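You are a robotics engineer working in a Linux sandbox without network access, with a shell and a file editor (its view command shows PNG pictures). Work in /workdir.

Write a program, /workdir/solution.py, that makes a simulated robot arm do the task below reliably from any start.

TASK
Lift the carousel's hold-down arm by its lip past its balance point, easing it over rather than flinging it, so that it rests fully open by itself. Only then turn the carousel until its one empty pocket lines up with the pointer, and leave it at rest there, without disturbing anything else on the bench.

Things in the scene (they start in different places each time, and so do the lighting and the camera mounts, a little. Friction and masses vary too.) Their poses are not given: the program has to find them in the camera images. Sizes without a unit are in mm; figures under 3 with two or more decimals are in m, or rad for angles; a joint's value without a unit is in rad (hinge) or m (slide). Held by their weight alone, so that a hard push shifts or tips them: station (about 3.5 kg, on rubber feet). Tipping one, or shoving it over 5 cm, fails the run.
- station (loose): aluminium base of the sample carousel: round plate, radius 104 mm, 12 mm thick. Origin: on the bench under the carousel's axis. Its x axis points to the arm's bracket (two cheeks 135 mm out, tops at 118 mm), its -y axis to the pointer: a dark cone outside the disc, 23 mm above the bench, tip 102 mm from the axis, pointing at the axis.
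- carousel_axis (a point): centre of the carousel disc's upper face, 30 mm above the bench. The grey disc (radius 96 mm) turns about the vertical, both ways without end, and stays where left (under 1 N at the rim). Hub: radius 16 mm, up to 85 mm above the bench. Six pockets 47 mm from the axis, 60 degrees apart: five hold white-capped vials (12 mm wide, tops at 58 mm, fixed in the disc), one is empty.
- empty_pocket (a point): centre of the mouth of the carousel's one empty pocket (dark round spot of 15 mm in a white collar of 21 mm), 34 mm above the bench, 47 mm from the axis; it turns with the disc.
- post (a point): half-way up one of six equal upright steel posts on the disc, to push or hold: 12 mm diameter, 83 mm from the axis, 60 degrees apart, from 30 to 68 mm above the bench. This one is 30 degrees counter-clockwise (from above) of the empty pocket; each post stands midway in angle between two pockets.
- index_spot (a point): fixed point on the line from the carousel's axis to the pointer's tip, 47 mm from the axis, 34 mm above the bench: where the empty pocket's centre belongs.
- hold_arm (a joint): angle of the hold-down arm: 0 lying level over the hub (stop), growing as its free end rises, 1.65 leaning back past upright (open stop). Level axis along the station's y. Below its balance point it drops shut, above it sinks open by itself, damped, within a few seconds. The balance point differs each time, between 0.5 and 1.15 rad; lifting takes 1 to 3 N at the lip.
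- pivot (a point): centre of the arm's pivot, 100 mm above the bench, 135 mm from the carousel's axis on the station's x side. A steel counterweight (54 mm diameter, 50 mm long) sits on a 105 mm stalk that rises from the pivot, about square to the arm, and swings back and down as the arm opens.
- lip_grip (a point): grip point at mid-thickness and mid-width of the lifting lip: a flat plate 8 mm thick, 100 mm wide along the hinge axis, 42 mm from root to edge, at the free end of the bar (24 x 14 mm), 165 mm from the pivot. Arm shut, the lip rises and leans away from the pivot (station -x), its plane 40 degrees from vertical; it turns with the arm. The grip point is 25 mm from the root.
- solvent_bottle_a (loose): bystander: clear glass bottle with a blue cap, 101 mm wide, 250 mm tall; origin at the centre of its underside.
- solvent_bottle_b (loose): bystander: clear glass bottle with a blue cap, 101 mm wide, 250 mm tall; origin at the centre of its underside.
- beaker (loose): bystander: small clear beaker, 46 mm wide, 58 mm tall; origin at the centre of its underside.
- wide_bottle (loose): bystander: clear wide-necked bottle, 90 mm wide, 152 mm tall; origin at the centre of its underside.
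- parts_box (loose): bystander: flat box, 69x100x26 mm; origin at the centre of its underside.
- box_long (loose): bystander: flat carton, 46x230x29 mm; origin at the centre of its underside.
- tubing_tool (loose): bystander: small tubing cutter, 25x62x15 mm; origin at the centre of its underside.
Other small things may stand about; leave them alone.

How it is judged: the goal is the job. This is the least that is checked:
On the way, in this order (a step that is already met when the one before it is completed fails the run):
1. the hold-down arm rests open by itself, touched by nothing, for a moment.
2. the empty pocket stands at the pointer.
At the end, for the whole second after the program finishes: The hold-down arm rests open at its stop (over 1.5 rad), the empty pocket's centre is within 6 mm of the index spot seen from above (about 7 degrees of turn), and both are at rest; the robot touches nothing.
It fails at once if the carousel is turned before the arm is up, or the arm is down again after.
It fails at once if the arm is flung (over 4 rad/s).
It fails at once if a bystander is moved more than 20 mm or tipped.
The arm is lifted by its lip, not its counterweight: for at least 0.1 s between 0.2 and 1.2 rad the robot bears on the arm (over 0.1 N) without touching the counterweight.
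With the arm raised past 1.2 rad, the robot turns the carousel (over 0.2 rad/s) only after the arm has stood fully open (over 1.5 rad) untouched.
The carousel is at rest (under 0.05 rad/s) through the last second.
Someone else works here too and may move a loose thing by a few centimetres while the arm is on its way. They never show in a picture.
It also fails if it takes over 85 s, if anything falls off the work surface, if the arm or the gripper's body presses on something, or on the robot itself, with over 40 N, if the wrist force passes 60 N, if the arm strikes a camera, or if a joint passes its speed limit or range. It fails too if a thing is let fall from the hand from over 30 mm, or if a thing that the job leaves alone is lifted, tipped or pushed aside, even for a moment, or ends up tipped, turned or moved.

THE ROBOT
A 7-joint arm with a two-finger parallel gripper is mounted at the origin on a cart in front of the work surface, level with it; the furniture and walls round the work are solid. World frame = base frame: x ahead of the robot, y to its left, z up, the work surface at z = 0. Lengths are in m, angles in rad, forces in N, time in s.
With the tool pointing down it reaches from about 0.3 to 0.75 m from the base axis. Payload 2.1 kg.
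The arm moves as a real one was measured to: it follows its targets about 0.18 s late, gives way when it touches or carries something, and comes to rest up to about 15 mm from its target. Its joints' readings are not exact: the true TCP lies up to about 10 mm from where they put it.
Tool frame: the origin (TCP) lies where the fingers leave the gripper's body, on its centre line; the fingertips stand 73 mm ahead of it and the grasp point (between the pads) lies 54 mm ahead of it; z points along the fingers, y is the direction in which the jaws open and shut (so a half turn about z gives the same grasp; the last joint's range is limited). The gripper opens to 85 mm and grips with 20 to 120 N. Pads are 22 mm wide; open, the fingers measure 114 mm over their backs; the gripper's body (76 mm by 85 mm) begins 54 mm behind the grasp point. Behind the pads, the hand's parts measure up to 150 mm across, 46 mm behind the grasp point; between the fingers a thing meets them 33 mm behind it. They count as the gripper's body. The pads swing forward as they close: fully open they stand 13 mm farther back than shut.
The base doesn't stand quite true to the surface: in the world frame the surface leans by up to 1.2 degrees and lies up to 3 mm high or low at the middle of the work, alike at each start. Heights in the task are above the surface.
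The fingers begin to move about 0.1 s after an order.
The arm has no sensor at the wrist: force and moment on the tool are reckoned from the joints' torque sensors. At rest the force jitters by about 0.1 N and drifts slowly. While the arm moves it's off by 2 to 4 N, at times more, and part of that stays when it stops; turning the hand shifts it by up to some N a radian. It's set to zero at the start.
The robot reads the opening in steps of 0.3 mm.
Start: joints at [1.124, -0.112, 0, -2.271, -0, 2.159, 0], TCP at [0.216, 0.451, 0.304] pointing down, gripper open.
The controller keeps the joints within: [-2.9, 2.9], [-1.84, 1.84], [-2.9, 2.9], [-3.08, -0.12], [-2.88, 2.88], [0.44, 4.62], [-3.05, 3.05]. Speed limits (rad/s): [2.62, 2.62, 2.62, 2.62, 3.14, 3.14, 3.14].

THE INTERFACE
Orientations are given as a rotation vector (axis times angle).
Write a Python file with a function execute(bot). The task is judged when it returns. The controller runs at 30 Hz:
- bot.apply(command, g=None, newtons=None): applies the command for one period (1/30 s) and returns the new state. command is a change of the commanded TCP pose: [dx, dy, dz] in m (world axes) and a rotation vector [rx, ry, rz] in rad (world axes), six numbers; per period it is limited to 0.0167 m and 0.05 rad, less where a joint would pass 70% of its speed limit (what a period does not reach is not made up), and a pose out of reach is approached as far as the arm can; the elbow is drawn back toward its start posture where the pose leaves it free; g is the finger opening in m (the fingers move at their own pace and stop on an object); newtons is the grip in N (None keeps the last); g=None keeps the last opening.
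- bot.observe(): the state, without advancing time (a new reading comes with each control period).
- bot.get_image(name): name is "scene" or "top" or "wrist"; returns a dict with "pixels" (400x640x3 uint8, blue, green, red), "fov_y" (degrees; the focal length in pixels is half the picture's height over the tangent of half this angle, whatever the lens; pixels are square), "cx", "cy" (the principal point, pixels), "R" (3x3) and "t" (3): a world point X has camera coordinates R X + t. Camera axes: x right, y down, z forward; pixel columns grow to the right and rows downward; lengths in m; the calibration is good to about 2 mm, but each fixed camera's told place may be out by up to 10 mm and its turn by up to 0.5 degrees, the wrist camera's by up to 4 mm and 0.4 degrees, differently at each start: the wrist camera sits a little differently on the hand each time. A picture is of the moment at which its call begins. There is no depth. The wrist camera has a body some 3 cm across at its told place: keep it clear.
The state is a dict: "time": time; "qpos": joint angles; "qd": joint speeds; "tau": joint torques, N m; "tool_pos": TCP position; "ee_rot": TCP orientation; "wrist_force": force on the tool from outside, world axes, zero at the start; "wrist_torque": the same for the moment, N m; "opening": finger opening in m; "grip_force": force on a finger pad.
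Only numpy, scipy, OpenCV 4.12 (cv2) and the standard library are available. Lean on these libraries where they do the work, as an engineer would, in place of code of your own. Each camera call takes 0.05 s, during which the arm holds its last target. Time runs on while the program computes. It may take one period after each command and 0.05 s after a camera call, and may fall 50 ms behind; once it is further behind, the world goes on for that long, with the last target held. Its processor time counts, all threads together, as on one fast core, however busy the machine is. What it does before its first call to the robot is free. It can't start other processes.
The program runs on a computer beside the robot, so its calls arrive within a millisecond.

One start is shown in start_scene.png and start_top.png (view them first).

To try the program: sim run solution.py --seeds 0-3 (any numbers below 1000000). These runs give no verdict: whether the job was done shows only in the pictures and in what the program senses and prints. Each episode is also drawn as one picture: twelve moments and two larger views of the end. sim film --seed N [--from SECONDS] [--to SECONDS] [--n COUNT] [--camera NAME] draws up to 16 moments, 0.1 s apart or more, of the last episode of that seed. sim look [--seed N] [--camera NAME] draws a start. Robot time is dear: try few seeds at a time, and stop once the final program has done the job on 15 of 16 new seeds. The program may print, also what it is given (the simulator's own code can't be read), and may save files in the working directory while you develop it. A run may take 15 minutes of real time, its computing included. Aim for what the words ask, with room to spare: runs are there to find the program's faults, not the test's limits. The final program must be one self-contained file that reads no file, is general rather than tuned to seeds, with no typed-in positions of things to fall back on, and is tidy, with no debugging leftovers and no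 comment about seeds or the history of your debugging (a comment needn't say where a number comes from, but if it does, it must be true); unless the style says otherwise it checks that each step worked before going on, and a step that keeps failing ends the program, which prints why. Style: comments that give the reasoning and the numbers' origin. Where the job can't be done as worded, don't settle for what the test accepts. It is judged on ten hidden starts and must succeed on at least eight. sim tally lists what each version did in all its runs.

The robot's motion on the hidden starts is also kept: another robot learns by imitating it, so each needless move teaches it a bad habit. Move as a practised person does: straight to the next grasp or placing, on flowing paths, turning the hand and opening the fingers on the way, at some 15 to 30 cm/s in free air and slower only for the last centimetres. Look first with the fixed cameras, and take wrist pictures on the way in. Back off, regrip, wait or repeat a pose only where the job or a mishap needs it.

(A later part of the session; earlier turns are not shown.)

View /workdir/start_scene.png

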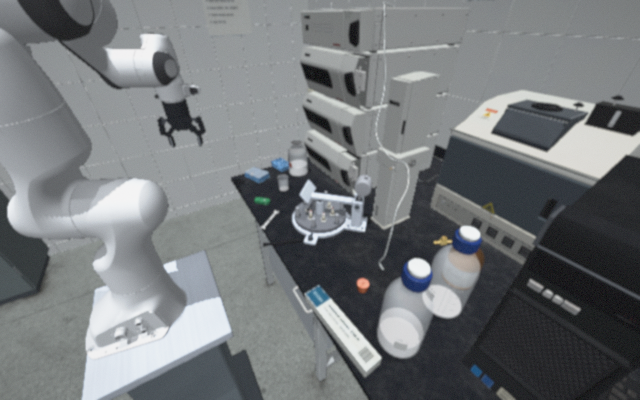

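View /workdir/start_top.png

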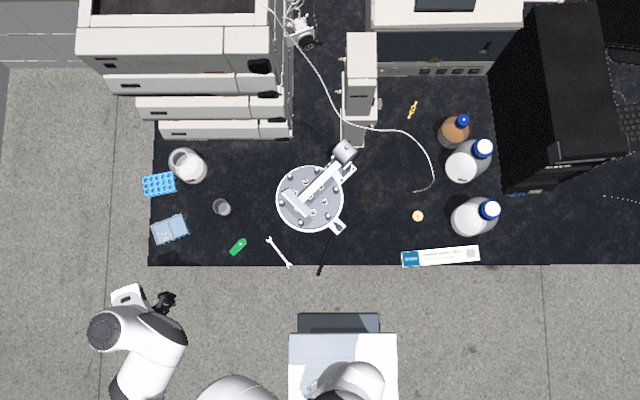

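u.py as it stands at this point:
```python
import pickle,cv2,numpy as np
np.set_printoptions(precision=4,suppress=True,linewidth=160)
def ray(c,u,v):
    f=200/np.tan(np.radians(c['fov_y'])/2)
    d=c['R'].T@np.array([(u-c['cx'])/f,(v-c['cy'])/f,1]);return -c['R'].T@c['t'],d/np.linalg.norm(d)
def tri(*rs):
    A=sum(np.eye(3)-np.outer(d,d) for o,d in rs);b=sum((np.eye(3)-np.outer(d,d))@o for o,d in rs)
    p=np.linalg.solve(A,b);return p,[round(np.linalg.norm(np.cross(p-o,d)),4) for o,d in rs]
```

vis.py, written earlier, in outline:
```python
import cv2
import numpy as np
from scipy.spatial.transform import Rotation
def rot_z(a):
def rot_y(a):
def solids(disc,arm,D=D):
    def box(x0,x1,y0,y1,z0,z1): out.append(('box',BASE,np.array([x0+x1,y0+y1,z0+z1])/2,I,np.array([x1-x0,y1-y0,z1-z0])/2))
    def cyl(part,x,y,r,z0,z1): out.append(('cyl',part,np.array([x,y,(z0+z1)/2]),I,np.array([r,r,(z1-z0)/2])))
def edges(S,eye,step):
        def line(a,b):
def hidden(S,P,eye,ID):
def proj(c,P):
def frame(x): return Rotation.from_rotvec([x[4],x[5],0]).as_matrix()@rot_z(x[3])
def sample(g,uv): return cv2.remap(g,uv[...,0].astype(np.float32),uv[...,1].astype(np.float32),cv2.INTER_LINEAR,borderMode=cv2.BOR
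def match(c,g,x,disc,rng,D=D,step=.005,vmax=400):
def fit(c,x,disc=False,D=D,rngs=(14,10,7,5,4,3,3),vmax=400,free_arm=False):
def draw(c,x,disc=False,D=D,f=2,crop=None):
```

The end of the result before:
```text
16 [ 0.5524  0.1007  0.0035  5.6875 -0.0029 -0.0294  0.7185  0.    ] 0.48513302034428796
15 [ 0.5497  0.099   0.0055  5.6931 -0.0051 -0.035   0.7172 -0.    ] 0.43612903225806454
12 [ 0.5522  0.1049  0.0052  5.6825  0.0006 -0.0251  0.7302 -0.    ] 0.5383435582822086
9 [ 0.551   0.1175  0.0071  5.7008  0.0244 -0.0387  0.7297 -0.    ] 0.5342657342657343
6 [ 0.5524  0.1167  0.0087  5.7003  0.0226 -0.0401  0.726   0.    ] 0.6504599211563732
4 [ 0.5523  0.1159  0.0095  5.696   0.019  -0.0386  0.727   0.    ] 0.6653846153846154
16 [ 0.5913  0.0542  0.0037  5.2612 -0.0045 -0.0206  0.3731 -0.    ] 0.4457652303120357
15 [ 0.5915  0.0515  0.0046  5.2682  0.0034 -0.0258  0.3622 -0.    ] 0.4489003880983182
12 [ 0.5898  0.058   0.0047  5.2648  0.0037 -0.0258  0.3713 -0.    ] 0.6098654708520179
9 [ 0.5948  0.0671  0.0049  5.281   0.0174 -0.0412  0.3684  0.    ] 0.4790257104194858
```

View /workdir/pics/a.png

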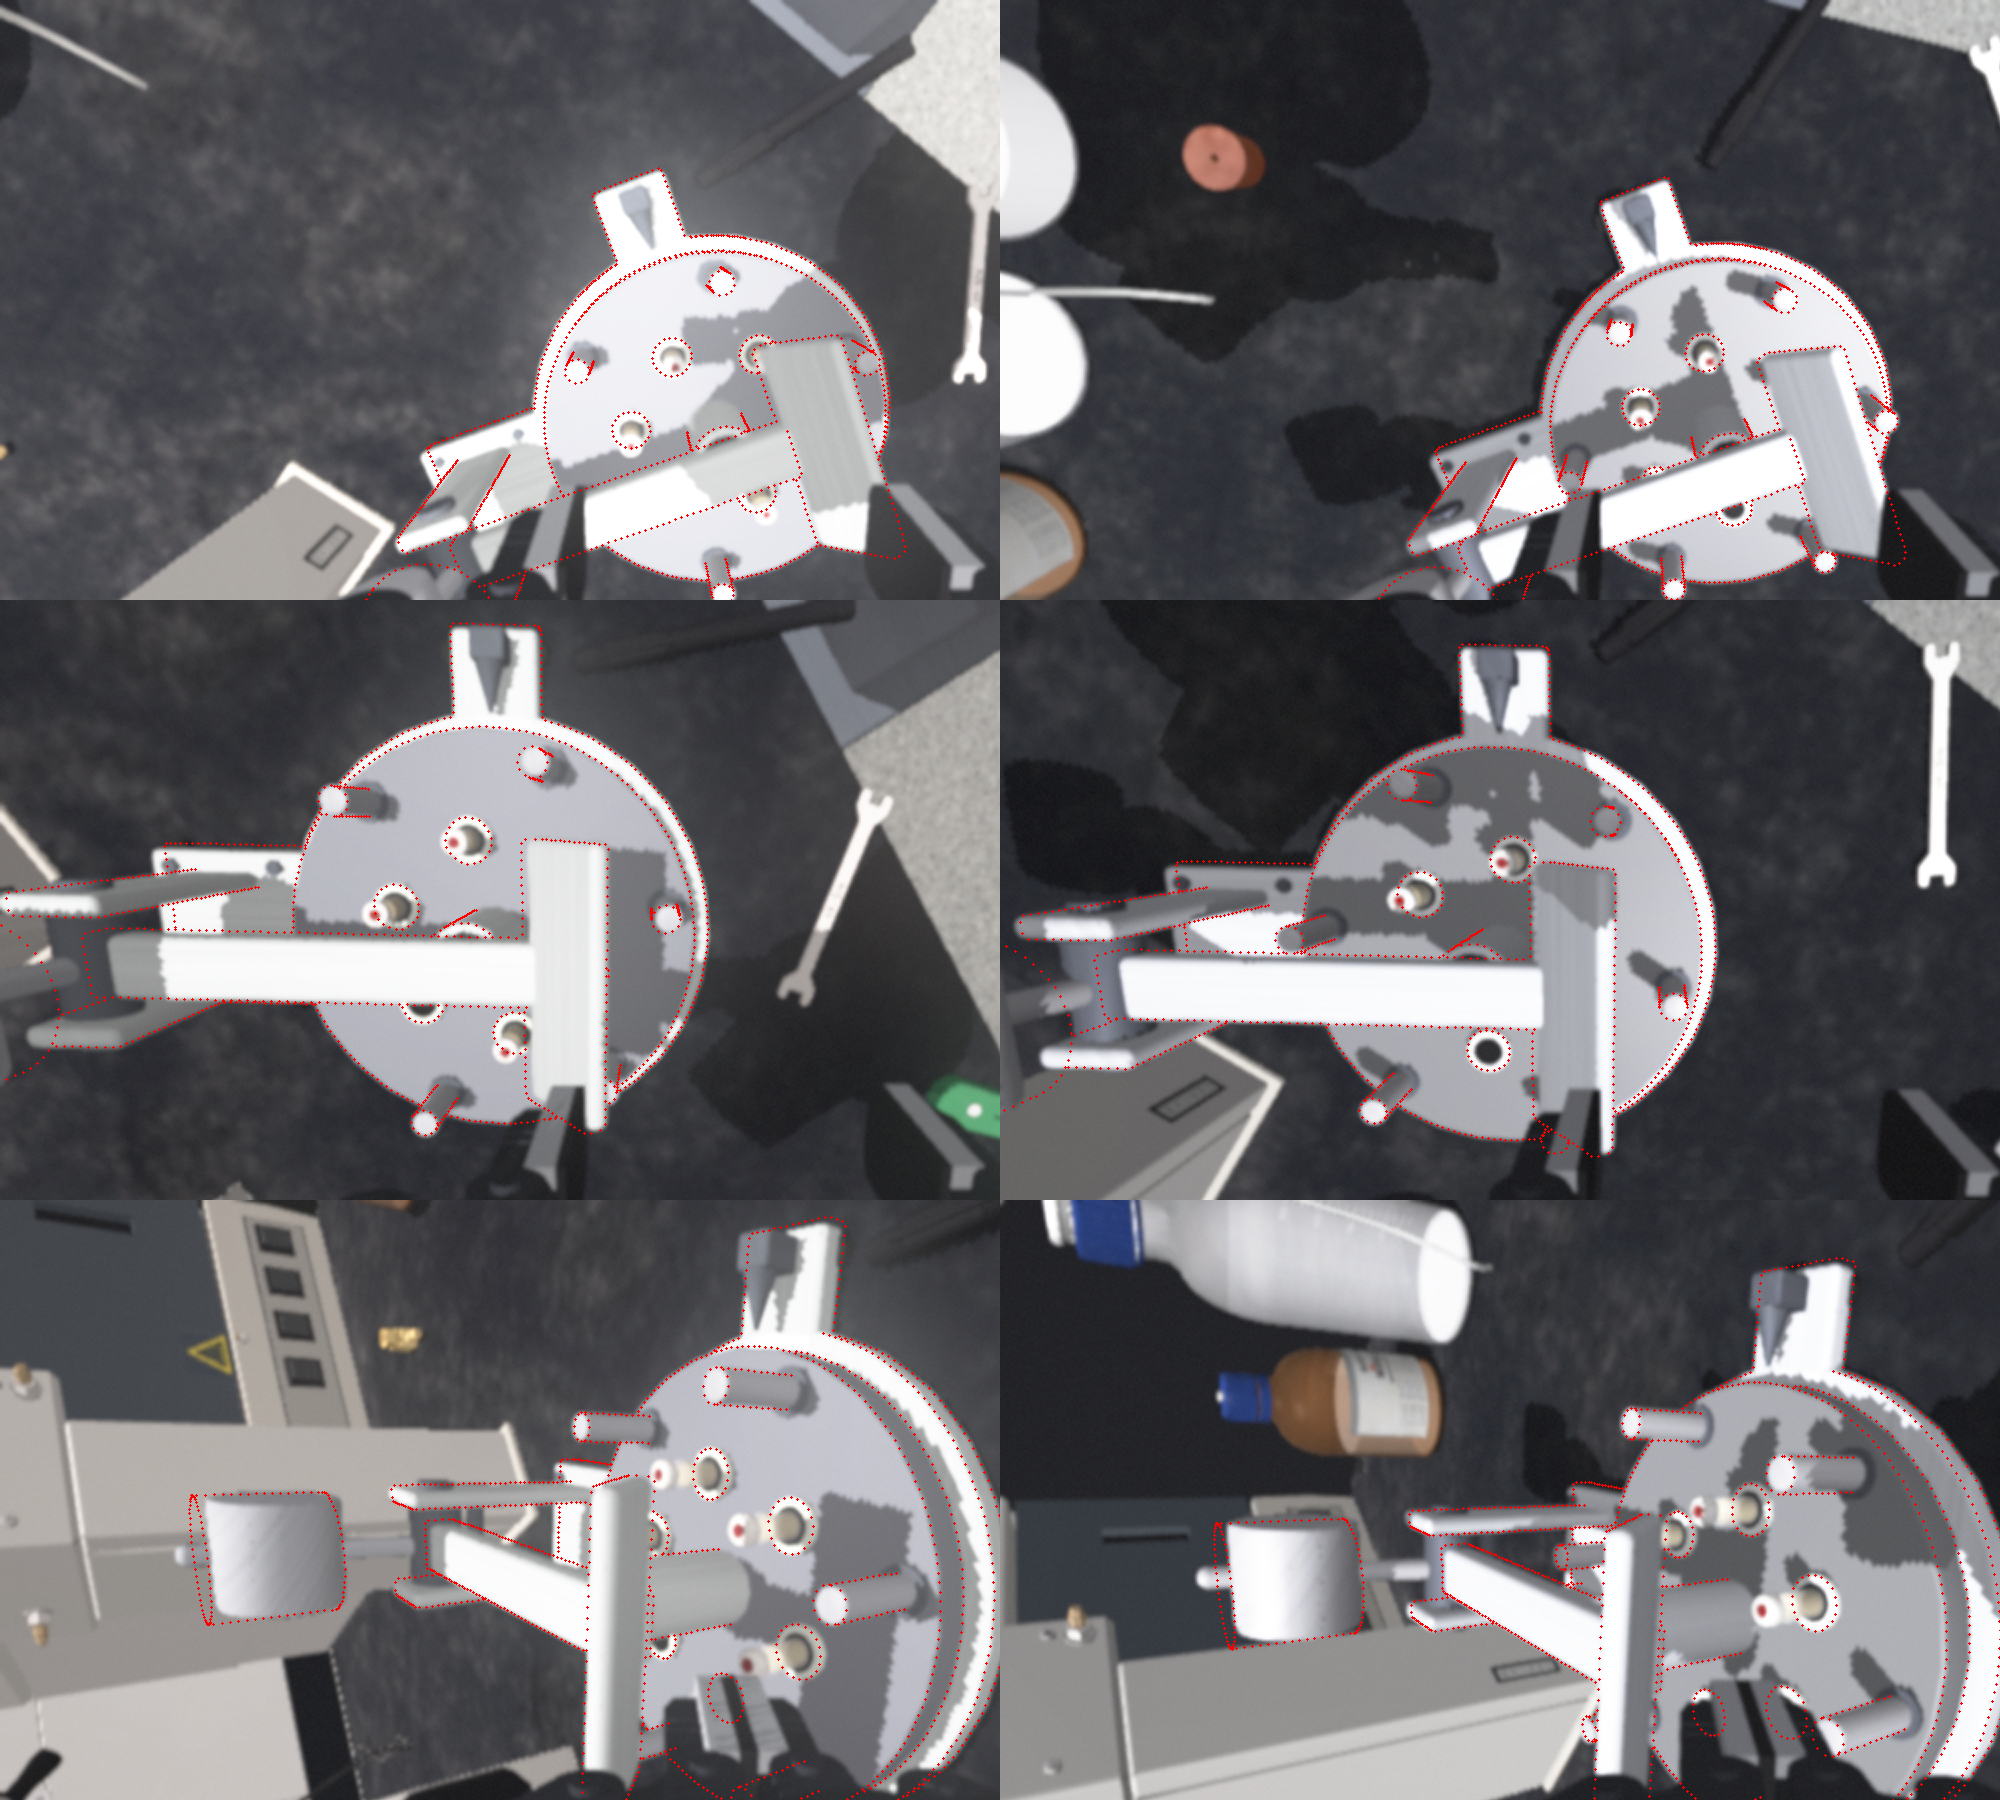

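```bash
cd /workdir; cat > v7.py <<'E'
from u import *
from vis import *
F=pickle.load(open('data/F.pkl','rb'))
D['cwx']=.006
G=[cv2.cvtColor(c['pixels'],cv2.COLOR_BGR2GRAY).astype(np.float32) for c,x in F]
def score(D):
    s=0
    for (c,x),g in zip(F,G):
        P,K,ID,uv,n,off,good,_=match(c,g,x,True,4,D,vmax=260,step=.003)
        s+=(good*(np.exp(-off**2/2)-.4)).sum()
    return s
for it in range(2):
    for k in D:
        if k in('pr','dr','pz'):continue
        vs=D[k]+np.arange(-5,6)*.001/(1+it)
        sc=[score({**D,k:v}) for v in vs];D[k]=float(vs[np.argmax(sc)].round(4))
    F=[(c,fit(c,x,True,rngs=(4,3,3),vmax=260)[0]) for c,x in F]
    print(D,score(D))
for (c,x),g in zip(F,G):
    print(x,fit(c,x,True,rngs=(3,),vmax=260)[1])
E
python3 v7.py
```

```text
{'tabw': 0.02, 'tabl': 0.14, 'tabz': 0.012, 'z0': 0.002, 'footw': 0.037, 'footl': 0.17, 'footz': 0.013, 'rootx': 0.165, 'rootz': 0.0, 'barz': 0.0, 'chx0': 0.121, 'chx1': 0.151, 'chy0': 0.02, 'chy1': 0.028, 'cwr': 0.076, 'cwx': 0.005, 'pr': 0.104, 'dr': 0.096, 'pz': 0.012} 2975.795327535149
{'tabw': 0.0195, 'tabl': 0.14, 'tabz': 0.0125, 'z0': 0.002, 'footw': 0.037, 'footl': 0.17, 'footz': 0.013, 'rootx': 0.165, 'rootz': 0.0005, 'barz': -0.0005, 'chx0': 0.1205, 'chx1': 0.151, 'chy0': 0.0205, 'chy1': 0.028, 'cwr': 0.076, 'cwx': 0.005, 'pr': 0.104, 'dr': 0.096, 'pz': 0.012} 3047.423712571456
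[ 0.5523  0.1003  0.0036  5.6883 -0.0095 -0.0256  0.716  -0.    ] 0.47832817337461303
[ 0.5497  0.099   0.006   5.691  -0.0074 -0.0386  0.7187 -0.    ] 0.43410852713178294
[ 0.5522  0.1048  0.0055  5.6853  0.     -0.0251  0.7276 -0.    ] 0.5683229813664596
[ 0.5509  0.1175  0.0072  5.7024  0.0228 -0.0383  0.7282 -0.    ] 0.5926966292134831
[ 0.5525  0.1165  0.0085  5.6978  0.0175 -0.0393  0.727   0.    ] 0.6802631578947368
[ 0.5524  0.1158  0.0093  5.6948  0.0163 -0.0397  0.7279  0.    ] 0.7207207207207207
[ 0.5911  0.0542  0.0038  5.2653 -0.0052 -0.0181  0.3694 -0.    ] 0.48748159057437407
[ 0.5914  0.0514  0.0049  5.2668  0.0021 -0.0258  0.3634 -0.    ] 0.4540750323415265
[ 0.5897  0.0579  0.0049  5.2651  0.0022 -0.0233  0.3706 -0.    ] 0.6591928251121076
[ 0.5949  0.0671  0.0053  5.2821  0.0145 -0.0458  0.3677 -0.    ] 0.4898785425101215
```

```bash
cd /workdir; cat > solution.py <<'E'
"""Open the carousel's hold-down arm, then turn its empty pocket to the pointer.

The shut fingers hook under the lip and carry it round the pivot. They do not pinch it: a
hand that turned with the lip would end up leaning over the bracket, where tall instruments
stand. The disc is then turned by its hub, like a knob, which takes one grasp for any angle.

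All poses come from fitting a box-and-cylinder model of the station to the pictures' edges.
Paths are laid out in the station's frame, and the wrist camera keeps measuring that frame,
which cancels most of the joints' reading error and follows a station that is moved.
"""
from collections import deque, namedtuple

import cv2
import numpy as np
from scipy.interpolate import CubicSpline
from scipy.spatial.transform import Rotation

cv2.setNumThreads(1)

# Station, in its own frame (m, rad), from the task's description.
PIVOT = np.array([0.135, 0.0, 0.100])
BAR_LENGTH = 0.165
LIP_LEAN = np.radians(40)
ARM_STOP = 1.65
HUB_RADIUS = 0.016
POCKET_RADIUS = 0.047
POCKET_STEP = np.pi / 3
POINTER_ANGLE = -np.pi / 2

# Robot, from the task's description.
PERIOD = 1 / 30
FINGERTIP = np.array([0.0, 0.0, 0.073])
LAG = 0.18
LAST_JOINT_RANGE = 2.8        # 3.05, less room for corrections

# The lip's underside lies 168 to 199 mm from the pivot. The tips run nearer its root, since
# too deep only puts them under the bar while too shallow drops the arm.
HOOK_RADIUS = 0.179
HOOK_LEAN = np.radians(54)    # more than the lip's 40 degrees, so that the tips get under it
TOP_LEAN = np.radians(28)     # keeps the whole hand on the near side of the pivot
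TOP_ANGLE = 1.35              # the highest balance point is 1.15
HUB_TIP_HEIGHT = 0.067        # between the vials' tops (58 mm) and the hub's (85 mm)
HUB_OPENING = 0.060           # 14 mm of room on each side of the hub
HUB_GRIP = 30                 # the disc needs under 0.1 N m
CLEAR_HEIGHT = 0.125          # fingertips well above the hub
ANGLE_TOLERANCE = np.radians(2)   # 7 degrees are allowed
FORCE_LIMIT = 22              # well over the estimate's error; about what shifts the station

GOOD_FIT = 0.5
TRIES = 3

# A station pose is an array: position, heading, two small tilts, and the two joint angles.
HEADING, DISC, ARM = 3, 6, 7
BASE = 0                      # the parts of the model are BASE, DISC and ARM


class Failure(Exception):
    """The job cannot go on; the message says why."""


def rot_z(a):
    c, s = np.cos(a), np.sin(a)
    return np.array([[c, -s, 0], [s, c, 0], [0, 0, 1.0]])


def rot_y(a):
    c, s = np.cos(a), np.sin(a)
    return np.array([[c, 0, s], [0, 1.0, 0], [-s, 0, c]])


def rot_matrix(rotvec):
    return Rotation.from_rotvec(rotvec).as_matrix()


def rot_vector(matrix):
    return Rotation.from_matrix(matrix).as_rotvec()


def wrap(angle, period=2 * np.pi):
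    return (angle + period / 2) % period - period / 2


def limit(vector, length):
    return vector * min(1.0, length / (np.linalg.norm(vector) + 1e-12))


def ring(radius, angles, height):
    return np.stack([radius * np.cos(angles), radius * np.sin(angles),
                     np.full(np.shape(angles), height)], -1)


def axes_of(pose):
    return rot_matrix([pose[4], pose[5], 0]) @ rot_z(pose[HEADING])


def to_world(pose, points):
    return points @ axes_of(pose).T + pose[:3]


def to_station(pose, points):
    return (points - pose[:3]) @ axes_of(pose)


# ---------------------------------------------------------------- model

Solid = namedtuple("Solid", "part round centre axes half")
Outline = namedtuple("Outline", "points tangents parts")


def box(part, xs, ys, zs, axes=np.eye(3), origin=0.0):
    span = np.array([xs, ys, zs])
    return Solid(part, False, origin + axes @ span.mean(1), axes, np.ptp(span, axis=1) / 2)


def cylinder(part, x, y, radius, zs, axes=np.eye(3), origin=0.0):
    solid = box(part, (x - radius, x + radius), (y - radius, y + radius), zs, axes, origin)
    return solid._replace(round=True)


def station_solids(pose):
    """The station. Sizes the task does not give were measured in wrist pictures."""
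    arm = rot_y(pose[ARM])
    lip_root = PIVOT + arm @ [-BAR_LENGTH, 0, 0]
    solids = [
        cylinder(BASE, 0, 0, 0.104, (0.002, 0.012)),                        # plate
        cylinder(BASE, 0, 0, 0.096, (0.016, 0.030)),                        # disc
        cylinder(BASE, 0, 0, HUB_RADIUS, (0.030, 0.085)),                   # hub
        box(BASE, (-0.020, 0.020), (-0.140, -0.090), (0.002, 0.012)),       # pointer's tab
        box(BASE, (0.080, 0.170), (-0.037, 0.037), (0.002, 0.0125)),        # bracket's foot
        box(BASE, (0.120, 0.151), (0.020, 0.028), (0.012, 0.118)),          # cheeks
        box(BASE, (0.120, 0.151), (-0.028, -0.020), (0.012, 0.118)),
        box(ARM, (-BAR_LENGTH, 0), (-0.012, 0.012), (-0.007, 0.007), arm, PIVOT),
        box(ARM, (-0.004, 0.004), (-0.05, 0.05), (0, 0.042), arm @ rot_y(-LIP_LEAN), lip_root),
        cylinder(ARM, 0.005, 0, 0.027, (0.051, 0.101), arm, PIVOT),         # counterweight
    ]
    pockets = pose[DISC] + POCKET_STEP * np.arange(6)
    solids += [cylinder(DISC, x, y, 0.006, (0.030, 0.068))                  # posts
               for x, y, _ in ring(0.083, pockets + POCKET_STEP / 2, 0)]
    solids += [cylinder(DISC, x, y, 0.0105, (0.030, 0.034))                 # collars
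               for x, y, _ in ring(POCKET_RADIUS, pockets, 0)]
    return solids


def hand_solids(state):
    """Generous boxes round the fingers and their linkage, which hide part of a wrist picture."""
    axes, origin, gap = rot_matrix(state["ee_rot"]), state["tool_pos"], state["opening"] / 2
    return [box(None, (-0.016, 0.016), (gap - 0.004, gap + 0.020), (0, 0.076), axes, origin),
            box(None, (-0.016, 0.016), (-gap - 0.020, -gap + 0.004), (0, 0.076), axes, origin),
            box(None, (-0.023, 0.023), (-0.075, 0.075), (-0.05, 0.038), axes, origin)]


def solid_edges(solid, eye, spacing):
    """Points and tangents along a solid's outline as seen from the eye."""
    half, eye = solid.half, (eye - solid.centre) @ solid.axes
    points, tangents = [], []

    def add_line(middle, axis):
        count = max(2, int(2 * half[axis] / spacing))
        along = np.tile(np.eye(3)[axis], (count, 1))
        points.append(middle + along * half[axis] * ((2 * np.arange(count) + 1) / count - 1)[:, None])
        tangents.append(along)

    if solid.round:
        angles = np.linspace(0, 2 * np.pi, max(10, int(2 * np.pi * half[0] / spacing)), False)
        rim = ring(1.0, angles, 0)
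        for end in (-1, 1):
            seen = (rim @ eye > half[0]) | (end * eye[2] > half[2])
            points.append(rim[seen] * half[0] + [0, 0, end * half[2]])
            tangents.append(ring(1.0, angles[seen] + np.pi / 2, 0))
        distance = np.hypot(eye[0], eye[1])
        if distance > half[0] and half[2] > 0.01:
            for side in (-1, 1):
                graze = np.arctan2(eye[1], eye[0]) + side * np.arccos(half[0] / distance)
                add_line(ring(half[0], graze, 0), 2)
    else:
        for axis in range(3):
            m, n = (axis + 1) % 3, (axis + 2) % 3
            for sm, sn in ((-1, -1), (-1, 1), (1, -1), (1, 1)):
                if (sm * eye[m] > half[m]) != (sn * eye[n] > half[n]):
                    middle = np.zeros(3)
                    middle[m], middle[n] = sm * half[m], sn * half[n]
                    add_line(middle, axis)
    if not points:
        return np.empty((0, 3)), np.empty((0, 3))
    return np.vstack(points) @ solid.axes.T + solid.centre, np.vstack(tangents) @ solid.axes.T


def blocks(solid, points, eye):
    """Which points' lines of sight to the eye pass through the solid."""
    start = ((points - solid.centre) @ solid.axes).T
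    ray = ((eye - points) @ solid.axes).T + 1e-12
    half = solid.half[:, None] + 0.0003     # edges flush with its faces are no edges
    t0, t1 = (-half - start) / ray, (half - start) / ray
    enter, leave = np.minimum(t0, t1).max(0), np.maximum(t0, t1).min(0)
    if solid.round:
        a, b = (ray[:2] ** 2).sum(0), (start[:2] * ray[:2]).sum(0)
        root = np.sqrt(np.maximum(b * b - a * ((start[:2] ** 2).sum(0) - half[0] ** 2), 0))
        enter, leave = np.maximum(enter, (-b - root) / a), np.minimum(leave, (-b + root) / a)
    return np.minimum(leave, 1) > np.maximum(enter, 0)


def posed(outline, made_for, pose):
    """World points and tangents of an outline that was made for a nearby pose."""
    points, tangents = outline.points.copy(), outline.tangents.copy()
    for part, turn, centre in ((DISC, rot_z, 0.0), (ARM, rot_y, PIVOT)):
        on, rotation = outline.parts == part, turn(pose[part] - made_for[part])
        points[on] = (points[on] - centre) @ rotation.T + centre
        tangents[on] = tangents[on] @ rotation.T
    axes = axes_of(pose)
    return points @ axes.T + pose[:3], tangents @ axes.T


# ---------------------------------------------------------------- vision

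def sample(image, uv):
    uv = np.ascontiguousarray(uv, np.float32)
    return cv2.remap(image, uv, None, cv2.INTER_LINEAR, borderMode=cv2.BORDER_REPLICATE)


def peaks(score, count, apart):
    """(row, column) of the highest separate maxima of a map."""
    top = score >= cv2.dilate(score, np.ones((2 * apart + 1,) * 2, np.uint8))
    return np.argwhere(top)[np.argsort(-score[top])[:count]]


class View:
    """One calibrated picture, and the measurements that can be made in it."""

    def __init__(self, shot, hand=()):
        self.pixels, self.hand = shot["pixels"], hand
        self.grey = cv2.cvtColor(self.pixels, cv2.COLOR_BGR2GRAY).astype(np.float32)
        self.R, self.t = np.asarray(shot["R"]), np.asarray(shot["t"])
        self.eye = -self.R.T @ self.t
        self.focal = len(self.grey) / 2 / np.tan(np.radians(shot["fov_y"]) / 2)
        self.centre = np.array([shot["cx"], shot["cy"]])
        self.fields = {}

    def project(self, world):
        q = world @ self.R.T + self.t
        return q[..., :2] / np.maximum(q[..., 2:], 1e-3) * self.focal + self.centre

    def project_edges(self, world, tangents):
        uv = self.project(world)
        along = self.project(world + 1e-4 * tangents) - uv
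        return uv, along / (np.linalg.norm(along, axis=-1, keepdims=True) + 1e-12)

    def shows(self, world):
        uv = self.project(world)
        seen = ((uv > 4) & (uv < np.array(self.grey.shape[::-1]) - 5)).all(1)
        for solid in self.hand:
            seen &= ~blocks(solid, world, self.eye)
        return seen

    def outline(self, pose, parts, spacing=0.005):
        """The edges of the given parts that this picture should show."""
        solids, eye = station_solids(pose), to_station(pose, self.eye)
        edges = {i: solid_edges(s, eye, spacing) for i, s in enumerate(solids) if s.part in parts}
        owner = np.concatenate([np.full(len(e[0]), i) for i, e in edges.items()])
        points, tangents = (np.vstack(column) for column in zip(*edges.values()))
        seen = self.shows(to_world(pose, points))
        for i, solid in enumerate(solids):
            if solid.part != DISC or DISC in parts:
                seen &= (owner == i) | ~blocks(solid, points, eye)
        return Outline(points[seen], tangents[seen], np.array([s.part for s in solids])[owner[seen]])

    def agreement(self, world, tangents, blur):
        """How well rows of edge points lie on like-directed edges of the picture.

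        Gradients are saturated so that shade matters little, and their angles doubled so that
        their sign does not matter and clutter averages to zero.
        """
        if blur not in self.fields:
            gx, gy = (cv2.Sobel(self.grey, cv2.CV_32F, *d, scale=1 / 8) for d in ((1, 0), (0, 1)))
            weight = 1 / (gx * gx + gy * gy + 36)
            field = cv2.merge([(gy * gy - gx * gx) * weight, -2 * gx * gy * weight])
            self.fields[blur] = cv2.GaussianBlur(field, (0, 0), blur)
        uv = self.project(world)
        _, along = self.project_edges(world if tangents.ndim == 3 else world[len(world) // 2], tangents)
        field, u, v = sample(self.fields[blur], uv), along[..., 0], along[..., 1]
        return (field[..., 0] * (u * u - v * v) + field[..., 1] * 2 * u * v).mean(1)

    def nearest_edges(self, uv, along, normal, reach):
        """Offset (pixels) of the most likely edge across each model edge; NaN where none."""
        steps = np.arange(-reach - 2, reach + 3)
        line = uv[:, None] + steps[:, None] * normal[:, None]
        profile = sum(sample(self.grey, line + k * along[:, None]) for k in (-2, 0, 2)) / 3
        slope = abs(profile[:, 2:] - profile[:, :-2]) / 2
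        before, here, after, steps = slope[:, :-2], slope[:, 1:-1], slope[:, 2:], steps[2:-2]
        is_edge = (here >= after) & (here > before) & (here > 3)
        merit = is_edge * np.minimum(here, 15) * np.exp(-0.5 * (steps / (0.6 * reach)) ** 2)
        best = np.arange(len(uv)), merit.argmax(1)
        bend = np.minimum(before[best] - 2 * here[best] + after[best], -1e-6)
        offset = steps[best[1]] + 0.5 * (before[best] - after[best]) / bend
        return np.where(merit[best] > 0, offset, np.nan)

    def fit(self, guess, parts, doubt, reaches):
        """Robust Gauss-Newton fit. Returns the pose and the share of edges met within a pixel.

        `doubt` is the guess's uncertainty, which holds what the picture leaves undetermined.
        """
        outline, pose = self.outline(guess, parts), guess.copy()
        if len(outline.points) < 60:
            return pose, 0.0
        stiffness = np.asarray(doubt) ** -2.0
        on_disc, on_arm = ((outline.parts == part)[:, None] for part in (DISC, ARM))
        for reach in reaches:
            world, tangents = posed(outline, guess, pose)
            uv, along = self.project_edges(world, tangents)
            normal = along[:, ::-1] * [-1, 1]
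            offset = self.nearest_edges(uv, along, normal, reach)
            found = np.isfinite(offset)
            # Pixels across each edge per metre of its motion, and from that per pose entry.
            q = world @ self.R.T + self.t
            gain = (np.c_[normal, -(normal * q[:, :2]).sum(1) / q[:, 2]] * self.focal / q[:, 2:]) @ self.R
            axes = axes_of(pose)
            moment = np.cross(world - pose[:3], gain)
            hinge = moment - np.cross(axes @ PIVOT, gain)
            jacobian = np.c_[gain, moment[:, [2, 0, 1]], on_disc * moment @ axes[:, 2],
                             on_arm * hinge @ axes[:, 1]][found]
            offset, change = offset[found], np.zeros(8)
            for _ in range(4):
                weighted = jacobian.T * 0.25 / (1 + ((offset - jacobian @ change) / (reach / 4)) ** 2)
                change = np.linalg.solve(weighted @ jacobian + np.diag(stiffness),
                                         weighted @ offset + stiffness * (guess - pose))
            pose += change
        return pose, (abs(offset - jacobian @ change) < 1).sum() / len(found)

    def sweep(self, pose, joint, angles, blur):
        """The pose with the joint at whichever of the angles suits the picture best."""
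        outline, trials = self.outline(pose, (joint,)), np.tile(pose, (len(angles), 1))
        if not len(outline.points):
            return pose.copy()
        trials[:, joint] = angles
        world, tangents = (np.array(c) for c in zip(*(posed(outline, pose, p) for p in trials)))
        return trials[self.agreement(world, tangents, blur).argmax()]

    def shifted_guesses(self, pose, parts, blur):
        """The likeliest poses of a station that is up to 5 cm and 11 degrees from where it was."""
        outline = self.outline(pose, parts, spacing=0.010)
        if len(outline.points) < 30:
            return []
        steps, turns = np.arange(-0.048, 0.049, 0.004), np.arange(-0.2, 0.21, 0.05)
        shifts = np.stack(np.meshgrid(steps, steps, [0.0], indexing="ij"), -1).reshape(-1, 1, 3)
        scores = []
        for turn in turns:
            world, tangents = posed(outline, pose, pose + turn * np.eye(8)[HEADING])
            scores.append(self.agreement(world + shifts, tangents, blur).reshape(len(steps), -1))
        scores = np.array(scores)
        return [pose + [steps[i], steps[j], 0, turns[scores[:, i, j].argmax()], 0, 0, 0, 0]
                for i, j in peaks(scores.max(0), 3, 1)]

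    def pocket_signs(self, pose):
        """Per pocket, the redness at a cap's place and the mouth's brightness against the collar.

        Every vial's cap has a red dot. NaN stands for what is out of sight.
        """
        angles = pose[DISC] + POCKET_STEP * np.arange(6)
        eye, solids = to_station(pose, self.eye), station_solids(pose)

        def colours(height, radius):
            centres = ring(POCKET_RADIUS, angles, height)
            spots = (centres[:, None] + ring(radius, np.arange(8) * np.pi / 4, 0)).reshape(-1, 3)
            seen = self.shows(to_world(pose, spots))
            for solid in solids:
                seen &= ~blocks(solid, spots, eye)
            colour = sample(self.pixels, self.project(to_world(pose, spots))[None])[0].astype(float)
            colour[~seen] = np.nan
            return colour.reshape(6, 8, 3)

        cap = colours(0.058, 0.0015)
        redness = (cap[..., 2] - cap[..., :2].max(2)).max(1)
        mouth = colours(0.035, 0.003).mean((1, 2)) / (colours(0.035, 0.009).mean(2).max(1) + 1)
        return redness, mouth


# Uncertainty of a guess: a fixed camera cannot tell height or tilt, the wrist camera can.
FIXED_DOUBT = (0.03, 0.03, 0.001, 0.2, 0.001, 0.001, 0.1, 0.001)
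WRIST_DOUBT = (0.03, 0.03, 0.010, 0.1, 0.015, 0.015, 0.1, 0.001)


def find_station(view):
    """Search the top picture, over the robot's reach, for the pale round plate on the dark bench."""
    cell = 0.004
    xs, ys = np.meshgrid(np.arange(0.15, 0.9, cell), np.arange(-0.75, 0.75, cell), indexing="ij")
    plan = sample(view.grey, view.project(np.dstack([xs, ys, np.full_like(xs, 0.012)])))
    brightness = np.log(plan + 10)
    radius = np.hypot(*np.mgrid[-33:34, -33:34]) * cell
    inside, outside = radius < 0.100, (radius > 0.110) & (radius < 0.132)
    score = cv2.filter2D(brightness, -1, inside / inside.sum() - outside / outside.sum())
    angles = np.radians(np.arange(0, 360, 2))
    # Outside the plate only the bracket's foot and the pointer's tab are pale.
    pattern = (abs(wrap(angles[None] - angles[:, None])) < 0.3) \
        | (abs(wrap(angles[None] - angles[:, None] - POINTER_ANGLE)) < 0.16)
    fits = []
    for i, j in peaks(score, 3, 15):
        centre = np.array([xs[i, j], ys[i, j], 0])
        rings = np.array([centre + ring(r, angles, 0.012) for r in (0.116, 0.124, 0.132)])
        heading = angles[(pattern @ np.log(sample(view.grey, view.project(rings)) + 10).mean(0)).argmax()]
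        pose = np.r_[centre, wrap(heading), 0, 0, 0, 0]
        for reaches in ((6, 4), (3, 3)):
            pose, quality = view.fit(pose, (BASE, ARM), FIXED_DOUBT, reaches)
        fits.append((pose, quality))
    return max(fits, key=lambda f: f[1])


class Station:
    """What is known about the station, kept up to date from pictures."""

    def __init__(self, bot):
        self.bot = bot
        for _ in range(TRIES):
            self.pose, quality = find_station(View(bot.get_image("top")))
            if quality > GOOD_FIT:
                break
        else:
            raise Failure("the station was not found in the top picture")
        self.seen_at = -np.inf        # time of the last good wrist picture
        self.disc_known = False
        self.signs = []
        self.log = []

    def look(self, arm_angles=None):
        """Update the pose from a wrist picture; tell whether that worked."""
        state = self.bot.observe()
        view = View(self.bot.get_image("wrist"), hand_solids(state))
        guess = self.pose
        if not view.shows(to_world(guess, ring(0.08, np.arange(8) * np.pi / 4, 0.03))).sum() >= 3:
            return False
        parts = (BASE, ARM) if arm_angles is None else (BASE,)
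        parts += (DISC,) if self.disc_known else ()
        pose, quality = view.fit(guess, parts, WRIST_DOUBT, (10, 7, 5, 3, 3))
        searched = quality < GOOD_FIT or not self.disc_known
        if searched:
            for other in view.shifted_guesses(guess, parts, 3):
                other, other_quality = view.fit(other, parts, WRIST_DOUBT, (12, 9, 7, 5, 3, 3))
                if other_quality > quality:
                    pose, quality = other, other_quality
        if not self.disc_known:
            pose = view.sweep(pose, DISC, pose[DISC] + np.arange(-0.52, 0.53, 0.03), 2)
            pose, quality = view.fit(pose, parts + (DISC,), WRIST_DOUBT, (5, 3, 3))
        print("look %.2f q=%.2f s=%d" % (state["time"], quality, searched), pose.round(4))  #DBG
        if quality < GOOD_FIT:
            return False
        self.pose, self.seen_at, self.disc_known = pose, state["time"], True
        self.signs.append(view.pocket_signs(pose))
        return True


# ---------------------------------------------------------------- motion

class Path:
    """A smooth timed path through rows of (fingertip x, y, z, lean, yaw, speed)."""

    LEVER = 0.15          # m of path that a radian of turn counts for
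    ACCELERATION = 0.45
    TURN_RATE = 1.1       # rad/s; the controller allows 1.5

    def __init__(self, rows):
        rows = np.array(rows, float)
        steps = np.diff(rows[:, :5], axis=0) * [1, 1, 1, self.LEVER, self.LEVER]
        knots = np.r_[0, np.cumsum(np.linalg.norm(steps, axis=1) + 1e-6)]
        self.curve = CubicSpline(knots, rows[:, :5], bc_type="natural")
        self.lengths = np.linspace(0, knots[-1], 400)
        middle = (self.lengths[1:] + self.lengths[:-1]) / 2
        turning = np.linalg.norm(self.curve(middle, 1)[:, 3:], axis=1) + 1e-9
        speed = np.min([np.interp(middle, knots, rows[:, 5]), self.TURN_RATE / turning,
                        np.sqrt(2 * self.ACCELERATION * np.minimum(middle, knots[-1] - middle))], 0)
        self.times = np.r_[0, np.cumsum(np.diff(self.lengths) / speed)]
        self.duration = self.times[-1]

    def __call__(self, time):
        return self.curve(np.interp(time, self.times, self.lengths))


class Hand:
    """Drives the fingertips to places in the station's frame.

    A place is (x, y, z, lean, yaw): the hand points down, is turned by yaw, and then leans
    away from the bracket.
    """

    def __init__(self, bot, station):
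        self.bot, self.station = bot, station
        self.state = bot.observe()
        self.frame = station.pose.copy()      # follows the station's pose without jumps
        self.sent = self.state["tool_pos"].copy(), rot_matrix(self.state["ee_rot"])
        tip, axes = self.measured()
        side = axes_of(self.frame).T @ axes[:, 0]
        self.place = np.r_[to_station(self.frame, tip), 0, np.arctan2(side[1], side[0])]
        self.trim = np.zeros(6)
        self.history = deque([(self.time, tip, axes)], maxlen=30)
        self.error = np.zeros(6)
        self.holding = False

    @property
    def time(self):
        return self.bot.observe()["time"]

    def measured(self):
        axes = rot_matrix(self.state["ee_rot"])
        return self.state["tool_pos"] + axes @ FINGERTIP, axes

    def unfollowed(self):
        """How far the paths' frame still is from the station's last measured pose, in m."""
        gap = self.station.pose - self.frame
        return np.linalg.norm(gap[:3]) + 0.1 * abs(gap[HEADING])

    def step(self, place, opening=None, newtons=None):
        """One control period toward a place."""
        self.place = np.array(place, float)
        if not self.holding:
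            gap = self.station.pose - self.frame
            self.frame += np.r_[limit(0.18 * gap[:3], 0.003), limit(0.12 * gap[3:6], 0.01), 0, 0]
        tip = to_world(self.frame, self.place[:3])
        axes = axes_of(self.frame) @ rot_y(-place[3]) @ rot_z(place[4]) @ np.diag([1, -1, -1])
        self.history.append((self.time, tip, axes))

        wanted_axes = rot_matrix(self.trim[3:]) @ axes
        move = limit(tip + self.trim[:3] - wanted_axes @ FINGERTIP - self.sent[0], 0.016)
        turn = limit(rot_vector(wanted_axes @ self.sent[1].T), 0.048)
        self.sent = self.sent[0] + move, rot_matrix(turn) @ self.sent[1]
        self.state = self.bot.apply(np.r_[move, turn], g=opening, newtons=newtons)

        # Friction leaves the arm short of its target: integrate its error against where it
        # was sent one lag ago. While the hub is held only the turn is left to correct.
        times, tips, attitudes = zip(*self.history)
        then = self.state["time"] - LAG - PERIOD / 2
        tip, axes = self.measured()
        errors = np.c_[np.array(tips) - tip, rot_vector(np.array(attitudes) @ axes.T)]
        self.error = np.array([np.interp(then, times, e) for e in errors.T])
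        free = [0, 0, 0, 0, 0, 1] if self.holding else 1
        self.trim += 2.5 * PERIOD * self.error * free
        self.trim = np.r_[limit(self.trim[:3], 0.02), limit(self.trim[3:], 0.06)]

    def load(self):
        return np.linalg.norm(self.state["wrist_force"])

    def follow(self, path, opening=None, watch=None, every=0.3, pace=None):
        """Run along a path, calling watch() now and then; pace() may slow or halt the progress."""
        clock, rate, last = 0.0, 1.0, self.time
        watched = moved = last
        while clock < path.duration:
            now = self.time
            if pace:
                rate += 0.35 * (pace() - rate)
            clock += rate * np.clip(now - last, PERIOD, 0.09)
            last = now
            if rate > 0.2:
                moved = now
            elif now - moved > 4:
                raise Failure("the wrist camera lost sight of the station")
            self.step(path(clock), opening)
            if self.load() > FORCE_LIMIT:
                raise Failure("the hand met an unexpected force of %.0f N" % self.load())
            if watch and self.time - watched > every:
                watched = self.time
                watch()

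    def hold(self, seconds, until=lambda: False, opening=None, newtons=None):
        """Stay in place for at most so long; tell whether the condition came true."""
        end = self.time + seconds
        while self.time < end:
            self.step(self.place, opening, newtons)
            if until():
                return True
        return False


# ---------------------------------------------------------------- the job

def on_arc(angle):
    return PIVOT + HOOK_RADIUS * np.array([-np.cos(angle), 0, np.sin(angle)])


def execute(bot):
    station = Station(bot)
    bot.get_image("scene")
    hand = Hand(bot, station)
    yaw = np.copysign(np.pi / 2, hand.place[4])
    rows = [(*hand.place, 0.28),
            (-0.22, 0, 0.160, 0.8 * HOOK_LEAN, yaw, 0.26),
            (-0.12, 0, 0.116, HOOK_LEAN, yaw, 0.11),
            (-0.075, 0, 0.098, HOOK_LEAN, yaw, 0.06),
            (-0.053, 0, 0.093, HOOK_LEAN, yaw, 0.04)]
    for angle in np.r_[0.015, 0.1, np.linspace(0.25, TOP_ANGLE, 7)]:
        lean = np.interp(angle, (0, TOP_ANGLE), (HOOK_LEAN, TOP_LEAN))
        rows.append((*on_arc(angle), lean, yaw, np.interp(angle, (0, 0.3, 1.0, 1.35), (0.04, 0.13, 0.13, 0.08))))

    def watch():
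        tip = to_station(hand.frame, hand.measured()[0]) - PIVOT
        ang = np.arctan2(tip[2], -tip[0])
        if np.hypot(tip[0], tip[2]) < 0.19:
            station.pose[ARM] = max(0, ang)
            station.look([ang])
        else:
            station.look()
    hand.follow(Path(rows), 0.0, watch)
    for i in range(6):
        hand.hold(0.2)
        bot.get_image("scene")
        station.pose[ARM] = 1.5
        station.look([1])
    station.pose[ARM] = ARM_STOP
    hand.follow(Path([(*hand.place, 0.2), (0.04, 0, 0.245, 0.25, yaw, 0.22), (0.004, 0, 0.17, 0.03, yaw, 0.18),
                      (0, 0, 0.11, 0, yaw, 0.09), (0, 0, HUB_TIP_HEIGHT, 0, yaw, 0.05)]), HUB_OPENING, lambda: station.look([1]))
    bot.get_image("scene")
    hand.hold(0.3)
    print(hand.error, to_station(station.pose, hand.measured()[0]))
    hand.holding = True
    hand.hold(0.6, opening=0.0, newtons=HUB_GRIP)
    print(hand.state["opening"], hand.error)
    s = np.array(station.signs)
    print(s[:, 0].round(0), s[:, 1].round(2))
    k = np.nanargmin(np.nanmedian(s[:, 0], 0))
    turn = wrap(POINTER_ANGLE - station.pose[DISC] - k * POCKET_STEP)
    if turn > 2.1: turn -= 2 * np.pi
    print(k, turn)
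    station.look([1])
    hand.follow(Path([(*hand.place, 0.2), (*hand.place[:4], yaw + turn, 0.2)]))
    hand.hold(0.4)
    station.pose[DISC] += turn
    station.look([1])
    print(wrap(POINTER_ANGLE - station.pose[DISC] - k * POCKET_STEP), hand.error)
    hand.hold(0.4, opening=HUB_OPENING)
    hand.follow(Path([(*hand.place, 0.1), (0, 0, CLEAR_HEIGHT, *hand.place[3:], 0.2)]))
    hand.hold(0.3)
    station.look([1])
    bot.get_image("scene")
    print(wrap(POINTER_ANGLE - station.pose[DISC] - k * POCKET_STEP))
E
cat > t1.py <<'E'
from u import *
import solution as S,time
for k in range(8):
    d=pickle.load(open(f'data/s{k}.pkl','rb'));t=time.process_time();print(S.find_station(S.View(d['top'])),time.process_time()-t)
class B:
    def observe(s):return s.st
    def get_image(s,n):return s.c
for f in('532','571'):
    b,log,ims=pickle.load(open(f'data/e1_{f}.pkl','rb'))
    print([S.find_station(S.View(ims[i][2])) for i in (0,7,10)])
    bot=B();bot.c=ims[0][2];st=S.Station(bot)
    for tag,n,c,s in ims:
        if n=='wrist':
            bot.c=c;bot.st=s;t=time.process_time();print(tag,st.look(),round(time.process_time()-t,3))
    print(np.array(st.signs)[:,0],np.array(st.signs)[:,1])
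E
OMP_NUM_THREADS=1 OPENBLAS_NUM_THREADS=1 python3 t1.py
```

```text
(array([ 0.5525,  0.0169,  0.0002, -1.151 ,  0.0003, -0.0003,  0.    ,  0.0001]), np.float64(0.8841269841269841)) 0.09180086200000004
(array([ 0.5327,  0.1262, -0.0002, -0.5833,  0.0005, -0.0001,  0.    ,  0.0001]), np.float64(0.8272583201267829)) 0.0905267489999999
(array([ 0.5735,  0.0768,  0.0003, -1.0009,  0.0002, -0.0001,  0.    ,  0.0001]), np.float64(0.821939586645469)) 0.08561001699999993
(array([ 0.5471,  0.0148,  0.0002, -0.8333,  0.0002, -0.0002,  0.    ,  0.0001]), np.float64(0.8755905511811024)) 0.08364145300000003
(array([ 0.5568,  0.0539, -0.0003, -1.1092,  0.0003, -0.0003,  0.    ,  0.0001]), np.float64(0.8482428115015974)) 0.08122542799999999
(array([ 0.5562,  0.0327,  0.    , -0.7963,  0.0002, -0.0001,  0.    ,  0.0001]), np.float64(0.822884012539185)) 0.085489288
(array([ 0.5686,  0.0147,  0.0003, -0.9307,  0.0003, -0.0003,  0.    ,  0.    ]), np.float64(0.8492935635792779)) 0.0851938430000001
(array([ 0.5544,  0.0299, -0.0002, -0.6921,  0.0003, -0.0006,  0.    , -0.0001]), np.float64(0.8775510204081632)) 0.084722819
[(array([ 0.5327,  0.1262, -0.0002, -0.5827,  0.0005, -0.0001,  0.    ,  0.0001]), np.float64(0.8304278922345484)), (array([ 0.5327,  0.1262, -0.0001, -0.5836,  0.0005, -0.0001,  0.    ,  0.0001]), np.float64(0.8320126782884311)), (array([ 0.5329,  0.1261, -0.0002, -0.5834,  0.0004, -0.0001,  0.    ,  0.0001]), np.float64(0.8304278922345484))]
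start False 0.001
look 2.22 q=0.80 s=1 [ 0.5523  0.1141  0.01   -0.591   0.0187 -0.0417 -0.3197  0.0002]
far_mv True 0.289
look 2.67 q=0.71 s=0 [ 0.5523  0.1158  0.0095 -0.5894  0.0164 -0.0386 -0.3192  0.0005]
far_mv True 0.029
look 3.12 q=0.72 s=0 [ 0.5523  0.1165  0.0089 -0.5871  0.0172 -0.0378 -0.3192  0.0006]
far_mv True 0.028
look 4.17 q=0.71 s=0 [ 0.5522  0.1166  0.0088 -0.5866  0.0174 -0.0383 -0.3192  0.0007]
far True 0.027
look 6.12 q=0.70 s=0 [ 0.5511  0.1173  0.0069 -0.581   0.0216 -0.0391 -0.3196  0.0007]
near True 0.027
look 8.87 q=0.61 s=1 [ 0.5522  0.1049  0.0056 -0.5989 -0.0001 -0.032  -0.3197  0.0007]
above True 0.23
look 11.82 q=0.74 s=0 [ 0.5497  0.0991  0.0031 -0.5879 -0.006  -0.0301 -0.3327  0.0006]
above2 True 0.025
look 14.67 q=0.71 s=0 [ 0.5523  0.1003  0.0036 -0.5976 -0.0135 -0.0257 -0.3278  0.0007]
above3 True 0.025
[[ nan  nan  35.  41.  71.  16.]
 [ 16.  nan  30.  44.  83.  nan]
 [ 13.  -6.  nan  40.  94.  nan]
 [ 11.  nan  nan  44.  91.  nan]
 [ nan  nan  nan  nan  67.  17.]
 [102.   0.  nan  nan  nan  90.]
 [ nan  nan  88.  nan  nan  nan]
 [ 83.  nan  nan  nan  nan  49.]] [[   nan    nan 0.5813 0.6144 0.5989 0.5947]
 [   nan    nan 0.6637 0.6752 0.6732 0.6775]
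 [   nan    nan    nan 0.6955 0.6834 0.68  ]
 [   nan    nan    nan 0.6829 0.6709 0.6752]
 [   nan    nan    nan    nan 0.607  0.6063]
 [0.5146    nan    nan    nan    nan 0.6928]
 [   nan    nan    nan    nan    nan    nan]
 [   nan    nan    nan    nan    nan 0.8548]]
[(array([ 0.5736,  0.0768,  0.0003, -1.0003,  0.0002, -0.0001,  0.    ,  0.0001]), np.float64(0.8187599364069952)), (array([ 0.5736,  0.0768,  0.0002, -1.0009,  0.0002, -0.    ,  0.    ,  0.0001]), np.float64(0.8044515103338633)), (array([ 0.5903,  0.0677,  0.0003, -0.9992,  0.0003, -0.0002,  0.    ,  0.0001]), np.float64(0.7797147385103012))]
start False 0.001
look 2.21 q=0.66 s=1 [ 0.5748  0.0737  0.0084 -1.0144  0.0158 -0.0412  0.3699  0.0004]
far_mv True 0.225
look 2.66 q=0.67 s=0 [ 0.5775  0.0749  0.0071 -1.0115  0.016  -0.0461  0.3721  0.0005]
far_mv True 0.03
look 3.11 q=0.66 s=0 [ 0.5787  0.0753  0.006  -1.0088  0.0142 -0.0486  0.3711  0.0004]
far_mv True 0.029
look 4.16 q=0.66 s=0 [ 0.5787  0.0754  0.0058 -1.0073  0.0141 -0.0493  0.3707  0.0004]
far True 0.028
look 6.11 q=0.61 s=1 [ 0.5949  0.0669  0.0051 -1.0016  0.0135 -0.0452  0.3697  0.0004]
near True 0.288
look 8.86 q=0.75 s=1 [ 0.5898  0.058   0.0052 -1.0194  0.0026 -0.0264  0.3659  0.0004]
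above True 0.248
look 11.81 q=0.79 s=0 [ 0.5914  0.0515  0.0038 -1.0131  0.0032 -0.0229  0.3606  0.0004]
above2 True 0.025
look 14.66 q=0.70 s=0 [ 0.5911  0.0542  0.0042 -1.0187 -0.0054 -0.0177  0.37    0.0004]
above3 True 0.025
[[nan -5. 11. 27. 61. nan]
 [nan nan 39. 65. 63. 19.]
 [nan nan nan 82. 65. 21.]
 [nan nan nan 82. 65. 24.]
 [nan nan nan 58. 44. nan]
 [nan nan nan nan 90. 99.]
 [nan nan nan nan nan nan]
 [nan nan nan nan 93. 86.]] [[   nan 0.3047 0.6864 0.7088 0.7311    nan]
 [   nan 0.2243 0.6224 0.6523 0.686     nan]
 [   nan    nan    nan 0.6402 0.674     nan]
 [   nan    nan    nan 0.6168 0.6565    nan]
 [   nan    nan    nan 0.64   0.7221    nan]
 [   nan    nan    nan    nan 0.6155 0.5671]
 [   nan    nan    nan    nan    nan    nan]
 [   nan    nan    nan    nan 0.722  0.7018]]
```

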